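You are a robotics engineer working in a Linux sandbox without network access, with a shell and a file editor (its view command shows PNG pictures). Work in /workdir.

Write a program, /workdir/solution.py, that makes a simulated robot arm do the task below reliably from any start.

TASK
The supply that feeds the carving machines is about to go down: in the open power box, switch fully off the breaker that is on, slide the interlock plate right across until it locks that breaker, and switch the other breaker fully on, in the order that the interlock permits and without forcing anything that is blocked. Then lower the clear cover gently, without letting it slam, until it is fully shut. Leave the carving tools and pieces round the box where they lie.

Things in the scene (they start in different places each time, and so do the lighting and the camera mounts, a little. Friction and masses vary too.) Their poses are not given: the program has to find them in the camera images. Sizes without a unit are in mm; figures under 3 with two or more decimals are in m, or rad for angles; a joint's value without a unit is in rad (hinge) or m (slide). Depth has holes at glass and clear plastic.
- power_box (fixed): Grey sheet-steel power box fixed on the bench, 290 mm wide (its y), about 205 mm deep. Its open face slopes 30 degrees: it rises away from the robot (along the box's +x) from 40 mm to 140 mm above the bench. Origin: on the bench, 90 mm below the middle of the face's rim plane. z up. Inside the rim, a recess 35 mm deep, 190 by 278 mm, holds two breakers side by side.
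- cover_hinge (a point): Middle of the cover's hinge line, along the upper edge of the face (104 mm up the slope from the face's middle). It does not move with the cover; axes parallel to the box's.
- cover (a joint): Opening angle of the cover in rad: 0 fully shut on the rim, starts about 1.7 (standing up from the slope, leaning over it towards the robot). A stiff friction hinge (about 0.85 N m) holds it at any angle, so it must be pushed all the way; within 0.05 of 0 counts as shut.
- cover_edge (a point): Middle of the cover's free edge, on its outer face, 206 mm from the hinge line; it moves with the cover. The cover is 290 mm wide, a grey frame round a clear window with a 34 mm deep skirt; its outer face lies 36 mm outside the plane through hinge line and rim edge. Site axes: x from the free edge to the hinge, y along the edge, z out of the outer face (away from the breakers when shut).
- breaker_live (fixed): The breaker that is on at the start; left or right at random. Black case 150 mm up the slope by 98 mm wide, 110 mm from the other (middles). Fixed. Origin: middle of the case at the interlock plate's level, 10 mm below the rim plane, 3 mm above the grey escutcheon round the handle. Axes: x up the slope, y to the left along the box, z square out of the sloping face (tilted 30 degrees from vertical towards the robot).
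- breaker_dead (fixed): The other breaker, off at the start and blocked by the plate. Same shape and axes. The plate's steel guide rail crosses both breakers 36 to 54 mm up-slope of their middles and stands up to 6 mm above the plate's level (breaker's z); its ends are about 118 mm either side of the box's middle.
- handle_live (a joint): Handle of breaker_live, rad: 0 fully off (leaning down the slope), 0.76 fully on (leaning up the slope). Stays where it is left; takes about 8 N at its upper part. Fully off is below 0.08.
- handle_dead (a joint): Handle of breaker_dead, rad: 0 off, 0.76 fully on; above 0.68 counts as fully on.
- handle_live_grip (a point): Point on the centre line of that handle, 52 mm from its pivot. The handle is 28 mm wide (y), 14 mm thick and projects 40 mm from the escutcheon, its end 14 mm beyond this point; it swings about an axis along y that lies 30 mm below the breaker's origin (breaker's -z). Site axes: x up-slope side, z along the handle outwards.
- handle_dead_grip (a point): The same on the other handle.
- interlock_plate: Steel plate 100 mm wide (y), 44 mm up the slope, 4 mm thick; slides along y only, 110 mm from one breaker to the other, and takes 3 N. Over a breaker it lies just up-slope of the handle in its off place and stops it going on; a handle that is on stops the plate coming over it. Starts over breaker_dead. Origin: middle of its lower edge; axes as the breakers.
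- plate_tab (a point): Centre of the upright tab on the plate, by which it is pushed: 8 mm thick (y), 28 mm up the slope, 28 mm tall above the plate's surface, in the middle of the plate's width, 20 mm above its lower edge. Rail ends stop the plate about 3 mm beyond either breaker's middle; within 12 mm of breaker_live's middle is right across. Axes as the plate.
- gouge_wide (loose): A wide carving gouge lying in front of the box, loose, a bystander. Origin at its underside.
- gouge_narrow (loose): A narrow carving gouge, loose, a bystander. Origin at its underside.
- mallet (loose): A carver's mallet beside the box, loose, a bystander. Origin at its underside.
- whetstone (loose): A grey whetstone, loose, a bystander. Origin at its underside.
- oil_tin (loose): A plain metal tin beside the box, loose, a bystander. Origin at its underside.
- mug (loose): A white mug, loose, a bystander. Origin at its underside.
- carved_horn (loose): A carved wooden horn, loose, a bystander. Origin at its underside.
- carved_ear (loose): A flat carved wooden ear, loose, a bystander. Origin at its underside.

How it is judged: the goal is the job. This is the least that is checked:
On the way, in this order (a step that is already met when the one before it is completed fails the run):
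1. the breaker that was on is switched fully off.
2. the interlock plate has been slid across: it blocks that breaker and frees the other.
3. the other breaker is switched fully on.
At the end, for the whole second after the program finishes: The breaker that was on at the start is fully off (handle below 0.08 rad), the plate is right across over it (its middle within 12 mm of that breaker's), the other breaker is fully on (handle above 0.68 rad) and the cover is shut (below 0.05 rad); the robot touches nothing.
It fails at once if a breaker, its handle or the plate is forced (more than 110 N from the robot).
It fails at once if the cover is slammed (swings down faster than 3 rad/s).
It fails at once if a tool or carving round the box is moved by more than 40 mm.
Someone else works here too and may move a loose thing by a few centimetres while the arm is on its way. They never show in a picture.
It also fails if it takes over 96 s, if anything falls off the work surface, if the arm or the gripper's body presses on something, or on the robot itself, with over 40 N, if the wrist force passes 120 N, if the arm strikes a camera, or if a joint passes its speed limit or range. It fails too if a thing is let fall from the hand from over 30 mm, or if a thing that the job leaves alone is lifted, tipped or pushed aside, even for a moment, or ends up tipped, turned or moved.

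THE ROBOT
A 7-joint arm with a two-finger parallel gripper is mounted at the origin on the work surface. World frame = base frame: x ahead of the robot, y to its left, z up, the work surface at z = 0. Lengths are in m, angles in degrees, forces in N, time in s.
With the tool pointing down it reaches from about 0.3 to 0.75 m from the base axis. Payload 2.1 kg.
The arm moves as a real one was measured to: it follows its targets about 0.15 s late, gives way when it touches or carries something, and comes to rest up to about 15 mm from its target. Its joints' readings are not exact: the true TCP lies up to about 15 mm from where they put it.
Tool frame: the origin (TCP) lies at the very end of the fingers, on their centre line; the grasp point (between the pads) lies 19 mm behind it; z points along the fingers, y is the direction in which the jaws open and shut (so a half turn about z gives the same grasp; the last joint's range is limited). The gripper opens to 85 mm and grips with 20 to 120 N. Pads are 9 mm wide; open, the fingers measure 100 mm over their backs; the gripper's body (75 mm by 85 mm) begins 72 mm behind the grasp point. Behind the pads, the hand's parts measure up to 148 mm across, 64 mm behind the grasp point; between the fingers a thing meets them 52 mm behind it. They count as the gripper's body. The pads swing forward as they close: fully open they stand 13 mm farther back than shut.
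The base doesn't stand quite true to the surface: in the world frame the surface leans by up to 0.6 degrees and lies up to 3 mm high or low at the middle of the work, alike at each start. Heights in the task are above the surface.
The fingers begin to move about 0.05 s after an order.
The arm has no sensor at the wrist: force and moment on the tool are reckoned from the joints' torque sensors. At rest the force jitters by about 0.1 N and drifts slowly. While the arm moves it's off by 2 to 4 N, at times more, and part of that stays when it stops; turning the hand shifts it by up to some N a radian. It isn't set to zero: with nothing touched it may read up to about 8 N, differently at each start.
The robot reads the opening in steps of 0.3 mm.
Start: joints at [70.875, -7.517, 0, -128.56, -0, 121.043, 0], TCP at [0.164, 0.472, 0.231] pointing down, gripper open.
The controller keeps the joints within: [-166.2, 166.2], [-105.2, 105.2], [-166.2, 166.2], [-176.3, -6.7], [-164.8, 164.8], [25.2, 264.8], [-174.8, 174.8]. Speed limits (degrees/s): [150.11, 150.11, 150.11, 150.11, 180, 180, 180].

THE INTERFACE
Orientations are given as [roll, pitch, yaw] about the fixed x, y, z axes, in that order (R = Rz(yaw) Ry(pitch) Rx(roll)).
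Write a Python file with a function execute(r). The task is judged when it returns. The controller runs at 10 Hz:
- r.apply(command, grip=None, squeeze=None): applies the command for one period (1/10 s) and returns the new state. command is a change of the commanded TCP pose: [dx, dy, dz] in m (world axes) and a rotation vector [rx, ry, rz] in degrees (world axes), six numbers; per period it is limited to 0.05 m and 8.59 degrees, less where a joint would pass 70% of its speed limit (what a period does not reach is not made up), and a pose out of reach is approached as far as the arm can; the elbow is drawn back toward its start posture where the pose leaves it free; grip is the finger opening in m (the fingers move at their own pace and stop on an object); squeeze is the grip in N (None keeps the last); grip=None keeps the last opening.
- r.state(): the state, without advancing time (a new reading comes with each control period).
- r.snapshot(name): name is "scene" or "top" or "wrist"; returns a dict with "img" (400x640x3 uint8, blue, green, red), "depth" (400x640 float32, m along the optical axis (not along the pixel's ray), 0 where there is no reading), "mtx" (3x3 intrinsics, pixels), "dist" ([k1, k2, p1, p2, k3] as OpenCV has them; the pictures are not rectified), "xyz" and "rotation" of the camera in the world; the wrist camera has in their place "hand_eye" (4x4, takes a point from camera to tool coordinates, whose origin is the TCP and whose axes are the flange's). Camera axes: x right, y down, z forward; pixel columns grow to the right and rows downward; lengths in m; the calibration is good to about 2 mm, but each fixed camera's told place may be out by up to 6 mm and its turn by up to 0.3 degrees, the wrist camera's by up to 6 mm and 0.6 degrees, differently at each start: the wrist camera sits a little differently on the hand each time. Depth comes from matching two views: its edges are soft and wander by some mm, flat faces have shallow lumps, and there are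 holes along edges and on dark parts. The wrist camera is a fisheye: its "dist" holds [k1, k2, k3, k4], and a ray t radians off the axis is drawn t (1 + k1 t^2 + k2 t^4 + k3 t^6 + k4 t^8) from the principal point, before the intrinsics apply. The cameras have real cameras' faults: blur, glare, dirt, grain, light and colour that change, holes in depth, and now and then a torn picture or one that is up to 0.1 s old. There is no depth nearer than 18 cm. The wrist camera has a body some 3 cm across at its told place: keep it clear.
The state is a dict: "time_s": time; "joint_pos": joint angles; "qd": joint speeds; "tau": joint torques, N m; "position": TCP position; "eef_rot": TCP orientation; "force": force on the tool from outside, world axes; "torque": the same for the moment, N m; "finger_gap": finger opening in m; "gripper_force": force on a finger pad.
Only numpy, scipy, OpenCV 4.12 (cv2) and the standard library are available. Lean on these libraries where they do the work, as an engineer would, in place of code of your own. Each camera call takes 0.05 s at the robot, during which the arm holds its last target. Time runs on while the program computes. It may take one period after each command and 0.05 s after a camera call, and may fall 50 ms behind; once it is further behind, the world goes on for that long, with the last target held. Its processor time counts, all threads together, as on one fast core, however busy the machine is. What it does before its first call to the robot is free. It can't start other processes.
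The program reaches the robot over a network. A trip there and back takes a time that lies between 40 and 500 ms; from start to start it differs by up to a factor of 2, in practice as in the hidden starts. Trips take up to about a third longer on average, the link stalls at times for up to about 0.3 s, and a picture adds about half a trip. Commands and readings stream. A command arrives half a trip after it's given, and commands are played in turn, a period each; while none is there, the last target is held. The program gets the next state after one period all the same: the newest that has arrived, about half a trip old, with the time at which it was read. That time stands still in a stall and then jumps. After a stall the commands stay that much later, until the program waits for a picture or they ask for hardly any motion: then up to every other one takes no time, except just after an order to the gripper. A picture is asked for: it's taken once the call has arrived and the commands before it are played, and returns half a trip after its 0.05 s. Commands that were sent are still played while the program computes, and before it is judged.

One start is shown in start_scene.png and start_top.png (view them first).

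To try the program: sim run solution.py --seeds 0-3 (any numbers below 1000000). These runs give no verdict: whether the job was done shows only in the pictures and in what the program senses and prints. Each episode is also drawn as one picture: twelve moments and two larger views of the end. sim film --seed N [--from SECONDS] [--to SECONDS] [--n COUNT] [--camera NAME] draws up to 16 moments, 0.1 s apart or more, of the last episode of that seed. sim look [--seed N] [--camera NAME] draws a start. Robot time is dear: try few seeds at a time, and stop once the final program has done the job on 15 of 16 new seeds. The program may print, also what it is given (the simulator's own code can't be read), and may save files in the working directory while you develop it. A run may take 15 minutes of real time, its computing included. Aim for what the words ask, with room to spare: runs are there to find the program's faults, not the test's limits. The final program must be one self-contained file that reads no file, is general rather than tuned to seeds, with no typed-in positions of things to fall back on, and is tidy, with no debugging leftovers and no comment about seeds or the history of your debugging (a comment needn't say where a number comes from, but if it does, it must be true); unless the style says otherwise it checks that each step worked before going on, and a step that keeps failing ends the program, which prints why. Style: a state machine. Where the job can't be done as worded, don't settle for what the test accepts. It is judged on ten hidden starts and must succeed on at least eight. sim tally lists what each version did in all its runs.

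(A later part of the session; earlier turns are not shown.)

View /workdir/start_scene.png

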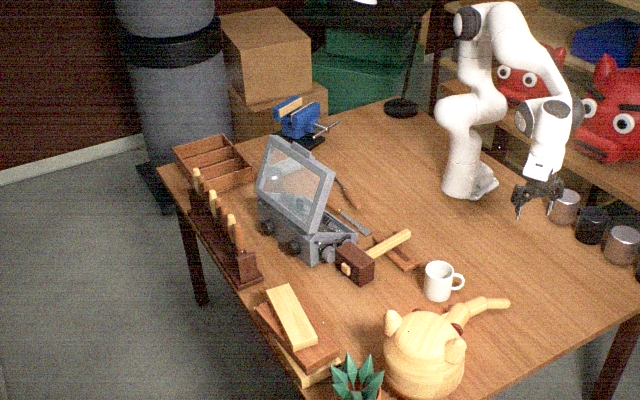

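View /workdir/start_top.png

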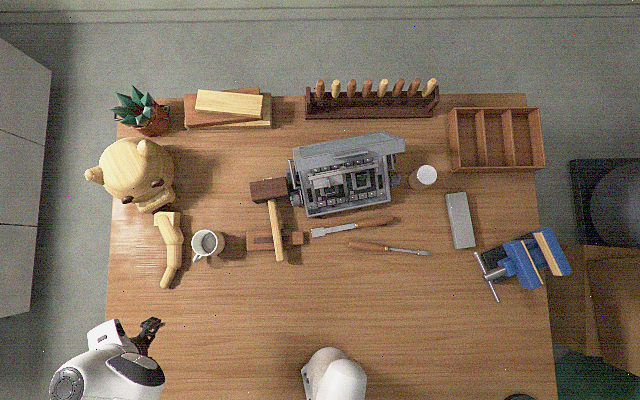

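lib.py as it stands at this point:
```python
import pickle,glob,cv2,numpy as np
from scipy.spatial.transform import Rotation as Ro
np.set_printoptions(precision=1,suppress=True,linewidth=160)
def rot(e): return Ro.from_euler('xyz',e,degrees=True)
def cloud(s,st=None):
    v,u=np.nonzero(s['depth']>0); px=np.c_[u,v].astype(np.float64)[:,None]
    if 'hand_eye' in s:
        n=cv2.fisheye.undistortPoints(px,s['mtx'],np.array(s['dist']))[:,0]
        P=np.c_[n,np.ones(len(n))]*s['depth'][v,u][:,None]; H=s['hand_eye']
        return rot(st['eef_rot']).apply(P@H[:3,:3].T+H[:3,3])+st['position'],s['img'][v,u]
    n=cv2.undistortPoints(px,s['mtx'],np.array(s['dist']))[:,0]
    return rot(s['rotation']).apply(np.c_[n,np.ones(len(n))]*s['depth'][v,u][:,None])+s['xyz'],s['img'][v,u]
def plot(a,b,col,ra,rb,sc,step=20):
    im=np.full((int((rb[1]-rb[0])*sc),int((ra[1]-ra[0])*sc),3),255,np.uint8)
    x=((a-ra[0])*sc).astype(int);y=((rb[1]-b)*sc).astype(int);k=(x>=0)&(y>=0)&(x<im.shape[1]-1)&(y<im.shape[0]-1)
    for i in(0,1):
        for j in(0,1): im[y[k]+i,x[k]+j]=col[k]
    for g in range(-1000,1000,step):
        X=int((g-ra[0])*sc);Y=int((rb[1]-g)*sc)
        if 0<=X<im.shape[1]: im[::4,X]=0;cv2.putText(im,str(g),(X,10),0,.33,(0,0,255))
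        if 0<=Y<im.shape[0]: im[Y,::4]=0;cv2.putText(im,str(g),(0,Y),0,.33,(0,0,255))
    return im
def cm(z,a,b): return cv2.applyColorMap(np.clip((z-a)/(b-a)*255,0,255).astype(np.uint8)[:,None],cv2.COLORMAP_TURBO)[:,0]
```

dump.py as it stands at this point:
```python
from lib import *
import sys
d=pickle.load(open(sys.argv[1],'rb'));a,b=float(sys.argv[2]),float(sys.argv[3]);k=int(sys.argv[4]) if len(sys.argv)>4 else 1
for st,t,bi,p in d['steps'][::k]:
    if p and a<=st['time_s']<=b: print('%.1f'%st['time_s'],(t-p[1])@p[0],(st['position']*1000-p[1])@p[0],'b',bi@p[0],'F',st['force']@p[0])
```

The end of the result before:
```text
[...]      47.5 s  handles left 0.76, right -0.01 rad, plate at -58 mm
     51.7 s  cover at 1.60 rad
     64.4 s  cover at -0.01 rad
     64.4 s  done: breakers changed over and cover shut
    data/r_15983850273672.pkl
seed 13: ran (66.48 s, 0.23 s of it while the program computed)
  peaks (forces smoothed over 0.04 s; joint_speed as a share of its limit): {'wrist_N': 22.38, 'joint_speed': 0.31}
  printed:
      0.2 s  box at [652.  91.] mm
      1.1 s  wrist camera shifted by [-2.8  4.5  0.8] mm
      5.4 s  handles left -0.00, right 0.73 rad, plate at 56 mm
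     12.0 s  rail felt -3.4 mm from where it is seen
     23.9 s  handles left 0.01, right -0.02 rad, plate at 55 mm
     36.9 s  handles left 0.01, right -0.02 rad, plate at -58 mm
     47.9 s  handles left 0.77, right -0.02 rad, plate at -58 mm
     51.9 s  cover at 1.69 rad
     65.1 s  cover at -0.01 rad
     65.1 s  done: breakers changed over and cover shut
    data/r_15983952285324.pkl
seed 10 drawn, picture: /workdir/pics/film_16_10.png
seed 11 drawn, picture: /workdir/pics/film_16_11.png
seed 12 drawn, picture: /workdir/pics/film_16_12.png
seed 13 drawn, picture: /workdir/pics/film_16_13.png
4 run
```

```bash
cd /workdir; cat > audit.py <<'E'
from lib import *
import sys,re
txt=open(sys.argv[1]).read()
for blk in txt.split('seed ')[1:]:
    m=re.search(r'data/r_\d+.pkl',blk)
    if not m: continue
    d=pickle.load(open(m[0],'rb')); th=float(re.search(r'cover at ([\d.]+)',blk)[1])
    tm=[float(x) for x in re.findall(r'([\d.]+) s  (?:handles|rail|cover at)',blk)]
    S=[s for s in d['steps'] if s[3]]
    t=np.array([s[0]['time_s'] for s in S]);P=np.array([(s[0]['position']*1000-s[3][1])@s[3][0] for s in S]);T=np.array([(s[1]-s[3][1])@s[3][0] for s in S]);F=np.array([s[0]['force']@s[3][0] for s in S])
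    R=np.array([s[3][0].T@rot(s[0]['eef_rot']).as_matrix() for s in S]);q=np.array([s[0]['joint_pos'] for s in S])
    # hand/arm sample points vs the cover's top skirt
    pts=[[45*np.cos(a),45*np.sin(a),-z] for a in np.linspace(0,6.28,24) for z in range(90,330,10)]+[[(92+s*25)*.707,(92-s*25)*.707,-z] for s in(-1,1) for z in(195,215,235)]
    k=(t>tm[0])&(t<tm[4]+1.5);W=P[k,None]+np.einsum('nij,pj->npi',R[k],np.array(pts))
    C=Ro.from_rotvec([0,th,0]).inv().apply((W-[117,0,10]).reshape(-1,3)).reshape(W.shape)
    dd=np.hypot(np.maximum(np.abs(C[...,0]+204)-4,0),np.maximum(np.abs(C[...,2]-18)-18,0)).min(1)
    print('seed',blk[:3],'cover',th,'skirt gap %.0f at %.1f'%(dd.min(),t[k][dd.argmin()]),'max|q3| %.0f'%abs(q[:,2]).max())
    for a,b,nm in zip(tm[1:4],tm[2:5],('off','plate','on')):
        k=np.flatnonzero((t>a)&(t<b)); lo=k[(P[k,2]<36)&(T[k,2]<40)&(t[k]>a+1.5)]; i0=lo[0]; st=T[i0,:2]
        dn=[i for i in lo if np.allclose(T[i,:2],st,atol=.1)]; ps=[i for i in lo if i>dn[-1]]
        e=P[dn,:2]-st; F0=F[dn[-1]]
        print('   ',nm,'descent err',e.min(0),e.max(0),'F %.1f'%np.linalg.norm(F[k[k<=dn[-1]]][8:]-F0,axis=1).max(),'| push n %.0f..%.0f'%(P[ps,2].min(),P[ps,2].max()),'u',P[ps,0].min().round(),P[ps,0].max().round(),'Fmax',abs(F[ps]-F0).max(0))
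    k=(t>tm[5])&(t<tm[6]);Q=P[k]-[117,0,10];ang=np.arctan2(Q[:,2],-Q[:,0]);rad=np.hypot(Q[:,0],Q[:,2]);sw=(ang<1.7)&(ang>.3)&(t[k]<tm[6]-2.5)
    print('    cover radius %.0f..%.0f'%(rad[sw].min(),rad[sw].max()),'F %.1f'%np.linalg.norm(F[k][sw]-F[k][0],axis=1).max(),'end n %.1f'%P[k,2].min())
E
python3 audit.py out.txt; python3 dump.py data/r_15983850273672.pkl 36 48 2
```

View /workdir/pics/film_16_12.png

```text
seed 10: cover 1.75 skirt gap 35 at 12.8 max|q3| 16
    off descent err [-3.   0.9] [-0.8  1.1] F 2.6 | push n 7..15 u -8.0 50.0 Fmax [21.1  2.1  8.7]
    plate descent err [-1.8 -1.7] [ 0.4 -1.2] F 2.3 | push n 8..13 u 20.0 23.0 Fmax [ 2.4 15.1  5.7]
    on descent err [-1.4 -0.8] [ 0.5 -0.4] F 2.0 | push n 13..21 u -50.0 8.0 Fmax [22.6  3.8 15.2]
    cover radius 176..182 F 5.1 end n 43.7
seed 11: cover 1.71 skirt gap 28 at 15.9 max|q3| 27
    off descent err [-2.6 -0.8] [-0.7 -0.2] F 2.3 | push n 9..15 u -11.0 51.0 Fmax [22.6  4.3 12.1]
    plate descent err [-2.2  1.1] [-0.4  1.5] F 2.4 | push n 12..14 u 20.0 23.0 Fmax [ 2.4 14.9  2.5]
    on descent err [-1.6  0.4] [0.4 2.3] F 2.0 | push n 13..18 u -51.0 2.0 Fmax [23.4  3.  14.4]
    cover radius 176..182 F 5.5 end n 45.1
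seed 12: cover 1.6 skirt gap 7 at 12.9 max|q3| 56
    off descent err [-3.4  0.2] [-0.6  1.4] F 2.9 | push n 10..16 u -6.0 51.0 Fmax [22.5  2.8  7.5]
    plate descent err [-2.3 -1.8] [-0.4 -1.2] F 1.8 | push n 13..15 u 18.0 20.0 Fmax [ 2.6 16.   3.3]
    on descent err [-2.1 -3.5] [ 0.1 -1.6] F 1.9 | push n 14..22 u -51.0 10.0 Fmax [21.9  3.6 16.5]
    cover radius 175..181 F 5.4 end n 42.3
seed 13: cover 1.69 skirt gap 24 at 11.8 max|q3| 23
    off descent err [-2.   0.3] [0.2 0.8] F 2.3 | push n 7..15 u -9.0 51.0 Fmax [22.1  3.4  7.5]
    plate descent err [-6.8 -3.6] [-0.4 -0. ] F 2.7 | push n 7..13 u 20.0 26.0 Fmax [ 2.2 15.9  5.2]
    on descent err [-0.5 -1.9] [ 1.3 -0.9] F 2.3 | push n 12..20 u -50.0 7.0 Fmax [22.5  3.7 14.1]
    cover radius 175..181 F 6.2 end n 43.8
36.1 [10.2 -4.5 91. ] [ 26.  -20.4  85.5] b [ 5.7 -5.3 -2.5] F [ 1.4  2.  -0.4]
36.3 [-12.   17.   85.6] [11.3 -2.6 78.9] b [ 5.7 -5.3 -2.5] F [ 2.1  2.9 -1.5]
36.3 [-34.1  38.6  80.1] [ 5.1  4.1 76.9] b [ 5.7 -5.3 -2.5] F [ 1.1  3.6 -2.4]
36.7 [-48.8  52.9  76.5] [-30.5  37.1  70.2] b [ 5.7 -5.3 -2.5] F [ 1.6  2.7 -2.4]
36.9 [-51.   55.   73.8] [-40.6  44.2  69.4] b [ 5.7 -5.3 -2.5] F [ 1.   2.2 -1.8]
37.1 [-51.  55.  61.] [-47.8  52.4  67. ] b [ 5.7 -5.3 -2.5] F [1.9 2.8 0.2]
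37.3 [-51.   55.   48.2] [-48.   53.1  66.1] b [ 5.7 -5.3 -2.5] F [2.1 2.1 0.3]
37.5 [-51.  55.  46.] [-51.9  54.4  56.4] b [ 5.7 -5.3 -2.5] F [ 1.7  3.2 -0.7]
37.7 [-51.  55.  46.] [-52.9  53.8  46.4] b [ 5.7 -5.3 -2.5] F [ 2.1  1.9 -1.3]
37.9 [-51.  55.  46.] [-51.   52.7  45.6] b [ 5.7 -5.3 -2.5] F [ 1.2  2.1 -1.3]
38.1 [-51.  55.  46.] [-50.8  52.7  45.6] b [ 5.7 -5.3 -2.5] F [ 1.   2.4 -1.7]
38.3 [-51.   55.   42.6] [-50.8  52.7  45.6] b [ 5.7 -5.3 -2.5] F [ 0.8  2.4 -1.7]
38.5 [-51.   55.   34.4] [-50.9  52.9  45.5] b [ 5.7 -5.3 -2.5] F [ 1.   2.3 -0.8]
38.7 [-51.   55.   24.6] [-51.9  53.6  41.6] b [ 5.7 -5.3 -2.5] F [ 1.4  3.  -1. ]
38.9 [-51.   55.   16.4] [-52.8  53.3  31.3] b [ 5.7 -5.3 -2.5] F [1.5 1.2 0.2]
39.1 [-51.  55.  13.] [-53.1  52.4  21.4] b [ 5.7 -5.3 -2.5] F [ 2.1  2.7 -1.1]
39.3 [-51.  55.  13.] [-52.8  51.5  15.3] b [ 5.7 -5.3 -2.5] F [ 1.1  2.  -0.3]
39.5 [-51.  55.  13.] [-51.9  51.8  13.9] b [ 5.7 -5.3 -2.5] F [ 1.8  2.5 -0.4]
39.7 [-51.  55.  13.] [-51.5  52.2  13.9] b [ 5.8 -4.8 -2.6] F [ 1.7  2.8 -0.5]
39.9 [-51.  55.  13.] [-51.3  52.6  13.9] b [ 6.  -3.9 -2.9] F [ 1.4  2.9 -0.8]
40.1 [-51.  55.  13.] [-50.9  53.4  13.8] b [ 6.  -3.5 -3. ] F [ 1.   2.6 -0.9]
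40.3 [-46.  55.  13.] [-50.4  54.5  13.6] b [ 6.  -3.4 -3.1] F [ 0.4  2.8 -0.5]
40.5 [-41.  55.  13.] [-47.7  54.4  14. ] b [ 6.  -3.3 -3.2] F [-0.   1.4 -1.3]
40.7 [-36.  55.  13.] [-41.2  53.1  14.5] b [ 6.  -3.3 -3.4] F [0.7 3.3 0.1]
40.9 [-31.  55.  13.] [-39.1  53.2  13.9] b [ 6.  -2.9 -3.4] F [-3.3  3.4  2.2]
41.1 [-26.  55.  13.] [-38.8  53.1  13.9] b [ 6.  -2.5 -3. ] F [-6.2  3.8  3.3]
41.3 [-21.  55.  13.] [-38.3  53.1  14. ] b [ 6.  -2.  -2.4] F [-7.5  3.4  5.3]
41.5 [-16.  55.  13.] [-37.2  53.   14.3] b [ 6.  -1.6 -1.2] F [-10.6   3.6  10.8]
41.7 [-11.  55.  13.] [-35.3  53.   15.1] b [ 6.  -1.1  0.9] F [-11.8   3.2  15. ]
41.9 [-6. 55. 13.] [-28.3  52.8  18. ] b [ 6.  -0.7  3.3] F [-10.7   2.6  15.6]
42.1 [-1. 55. 13.] [-16.4  52.7  20.8] b [ 6.  -0.4  5.1] F [-7.4  2.6 13.4]
42.3 [ 4. 55. 13.] [-6.6 52.7 22.2] b [ 6.  -0.2  5.5] F [-3.8  0.3  1.4]
42.5 [ 8. 55. 13.] [-2.1 52.7 22.1] b [ 6.  -0.2  4.5] F [-4.1  0.2  0.5]
42.7 [12. 55. 13.] [ 2.2 52.6 21.6] b [ 6.  -0.3  3.4] F [-3.5 -0.6  0.2]
42.9 [16. 55. 13.] [ 6.4 52.5 20.9] b [ 6.  -0.5  2.2] F [-4.5 -0.5  0.2]
43.1 [20. 55. 13.] [ 8.8 52.4 20.3] b [ 6.  -0.7  1.1] F [-6.2  0.2  2.4]
43.3 [24. 55. 13.] [ 9.  52.4 20.4] b [ 6.  -0.7  0.5] F [-7.9  0.1  2.1]
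43.5 [28. 55. 13.] [ 9.1 52.3 20.4] b [ 6.  -0.8 -0.1] F [-9.7 -0.6  3.9]
43.7 [32. 55. 13.] [ 9.2 52.3 20.4] b [ 6.  -1.  -0.4] F [-11.2  -0.4   5.8]
43.9 [36. 55. 13.] [ 9.3 52.2 20.5] b [ 6.  -1.1 -0.4] F [-12.7  -0.3   7. ]
44.1 [40. 55. 13.] [ 9.4 52.1 20.6] b [ 6.  -1.3 -0.2] F [-15.1  -0.7   6.7]
44.3 [44. 55. 13.] [ 9.5 52.1 20.6] b [ 6.  -1.4 -0.1] F [-17.3  -0.3   6.8]
44.5 [48. 55. 13.] [ 9.6 52.  20.7] b [ 6.  -1.5  0.1] F [-19.3  -0.8   7.8]
44.7 [46.6 56.7 16.5] [ 9.7 52.  20.8] b [ 6.  -3.5 -3. ] F [-20.7  -0.5   7.9]
44.9 [26.8 54.5 18.4] [ 9.6 51.9 20.9] b [ 6.  -3.5 -3. ] F [-20.   -0.4   7.8]
45.1 [ 7.  52.4 20.4] [ 8.6 51.8 20.6] b [ 6.  -3.5 -3. ] F [-10.    1.2   9.6]
45.3 [ 3.6 52.  23.8] [ 7.3 51.6 19.7] b [ 6.  -3.5 -3. ] F [-0.3  3.4  2. ]
45.5 [ 3.6 52.  42.5] [ 4.8 50.6 17.7] b [ 6.  -3.5 -3. ] F [ 0.7  2.7 -1.3]
45.7 [ 3.6 52.  65. ] [ 9.3 47.5 23.1] b [ 6.  -3.5 -3. ] F [ 0.1  3.4 -3.7]
45.9 [ 3.6 52.  76. ] [15.5 44.8 40.7] b [ 6.  -3.5 -3. ] F [ 1.5  2.9 -2. ]
46.1 [ 7.4 48.2 79. ] [16.5 46.3 64.5] b [ 6.  -3.5 -3. ] F [ 0.7  1.5 -1.1]
46.3 [15.8 39.8 85.5] [14.3 46.9 70.1] b [ 6.  -3.5 -3. ] F [ 1.4  3.  -1. ]
46.5 [24.2 31.3 92. ] [16.2 40.8 73.6] b [ 6.  -3.5 -3. ] F [ 0.7  3.8 -0.9]
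46.7 [28.  27.5 95. ] [24.7 31.9 81.6] b [ 6.  -3.5 -3. ] F [ 1.3  1.8 -2.2]
46.8 [28.  27.5 95. ] [27.2 29.1 84.2] b [ 6.  -3.5 -3. ] F [-0.2  3.1 -1.3]
47.1 [28.  27.5 95. ] [30.1 25.2 87.4] b [ 6.  -3.5 -3. ] F [ 0.5  3.  -1.9]
47.7 [26.7 26.4 96.8] [29.1 24.5 86.7] b [0. 0. 0.] F [ 0.7  3.2 -1.6]
48.0 [ 24.6  23.2 114.5] [26.4 24.4 91.9] b [0. 0. 0.] F [ 0.8  2.4 -1.5]
```

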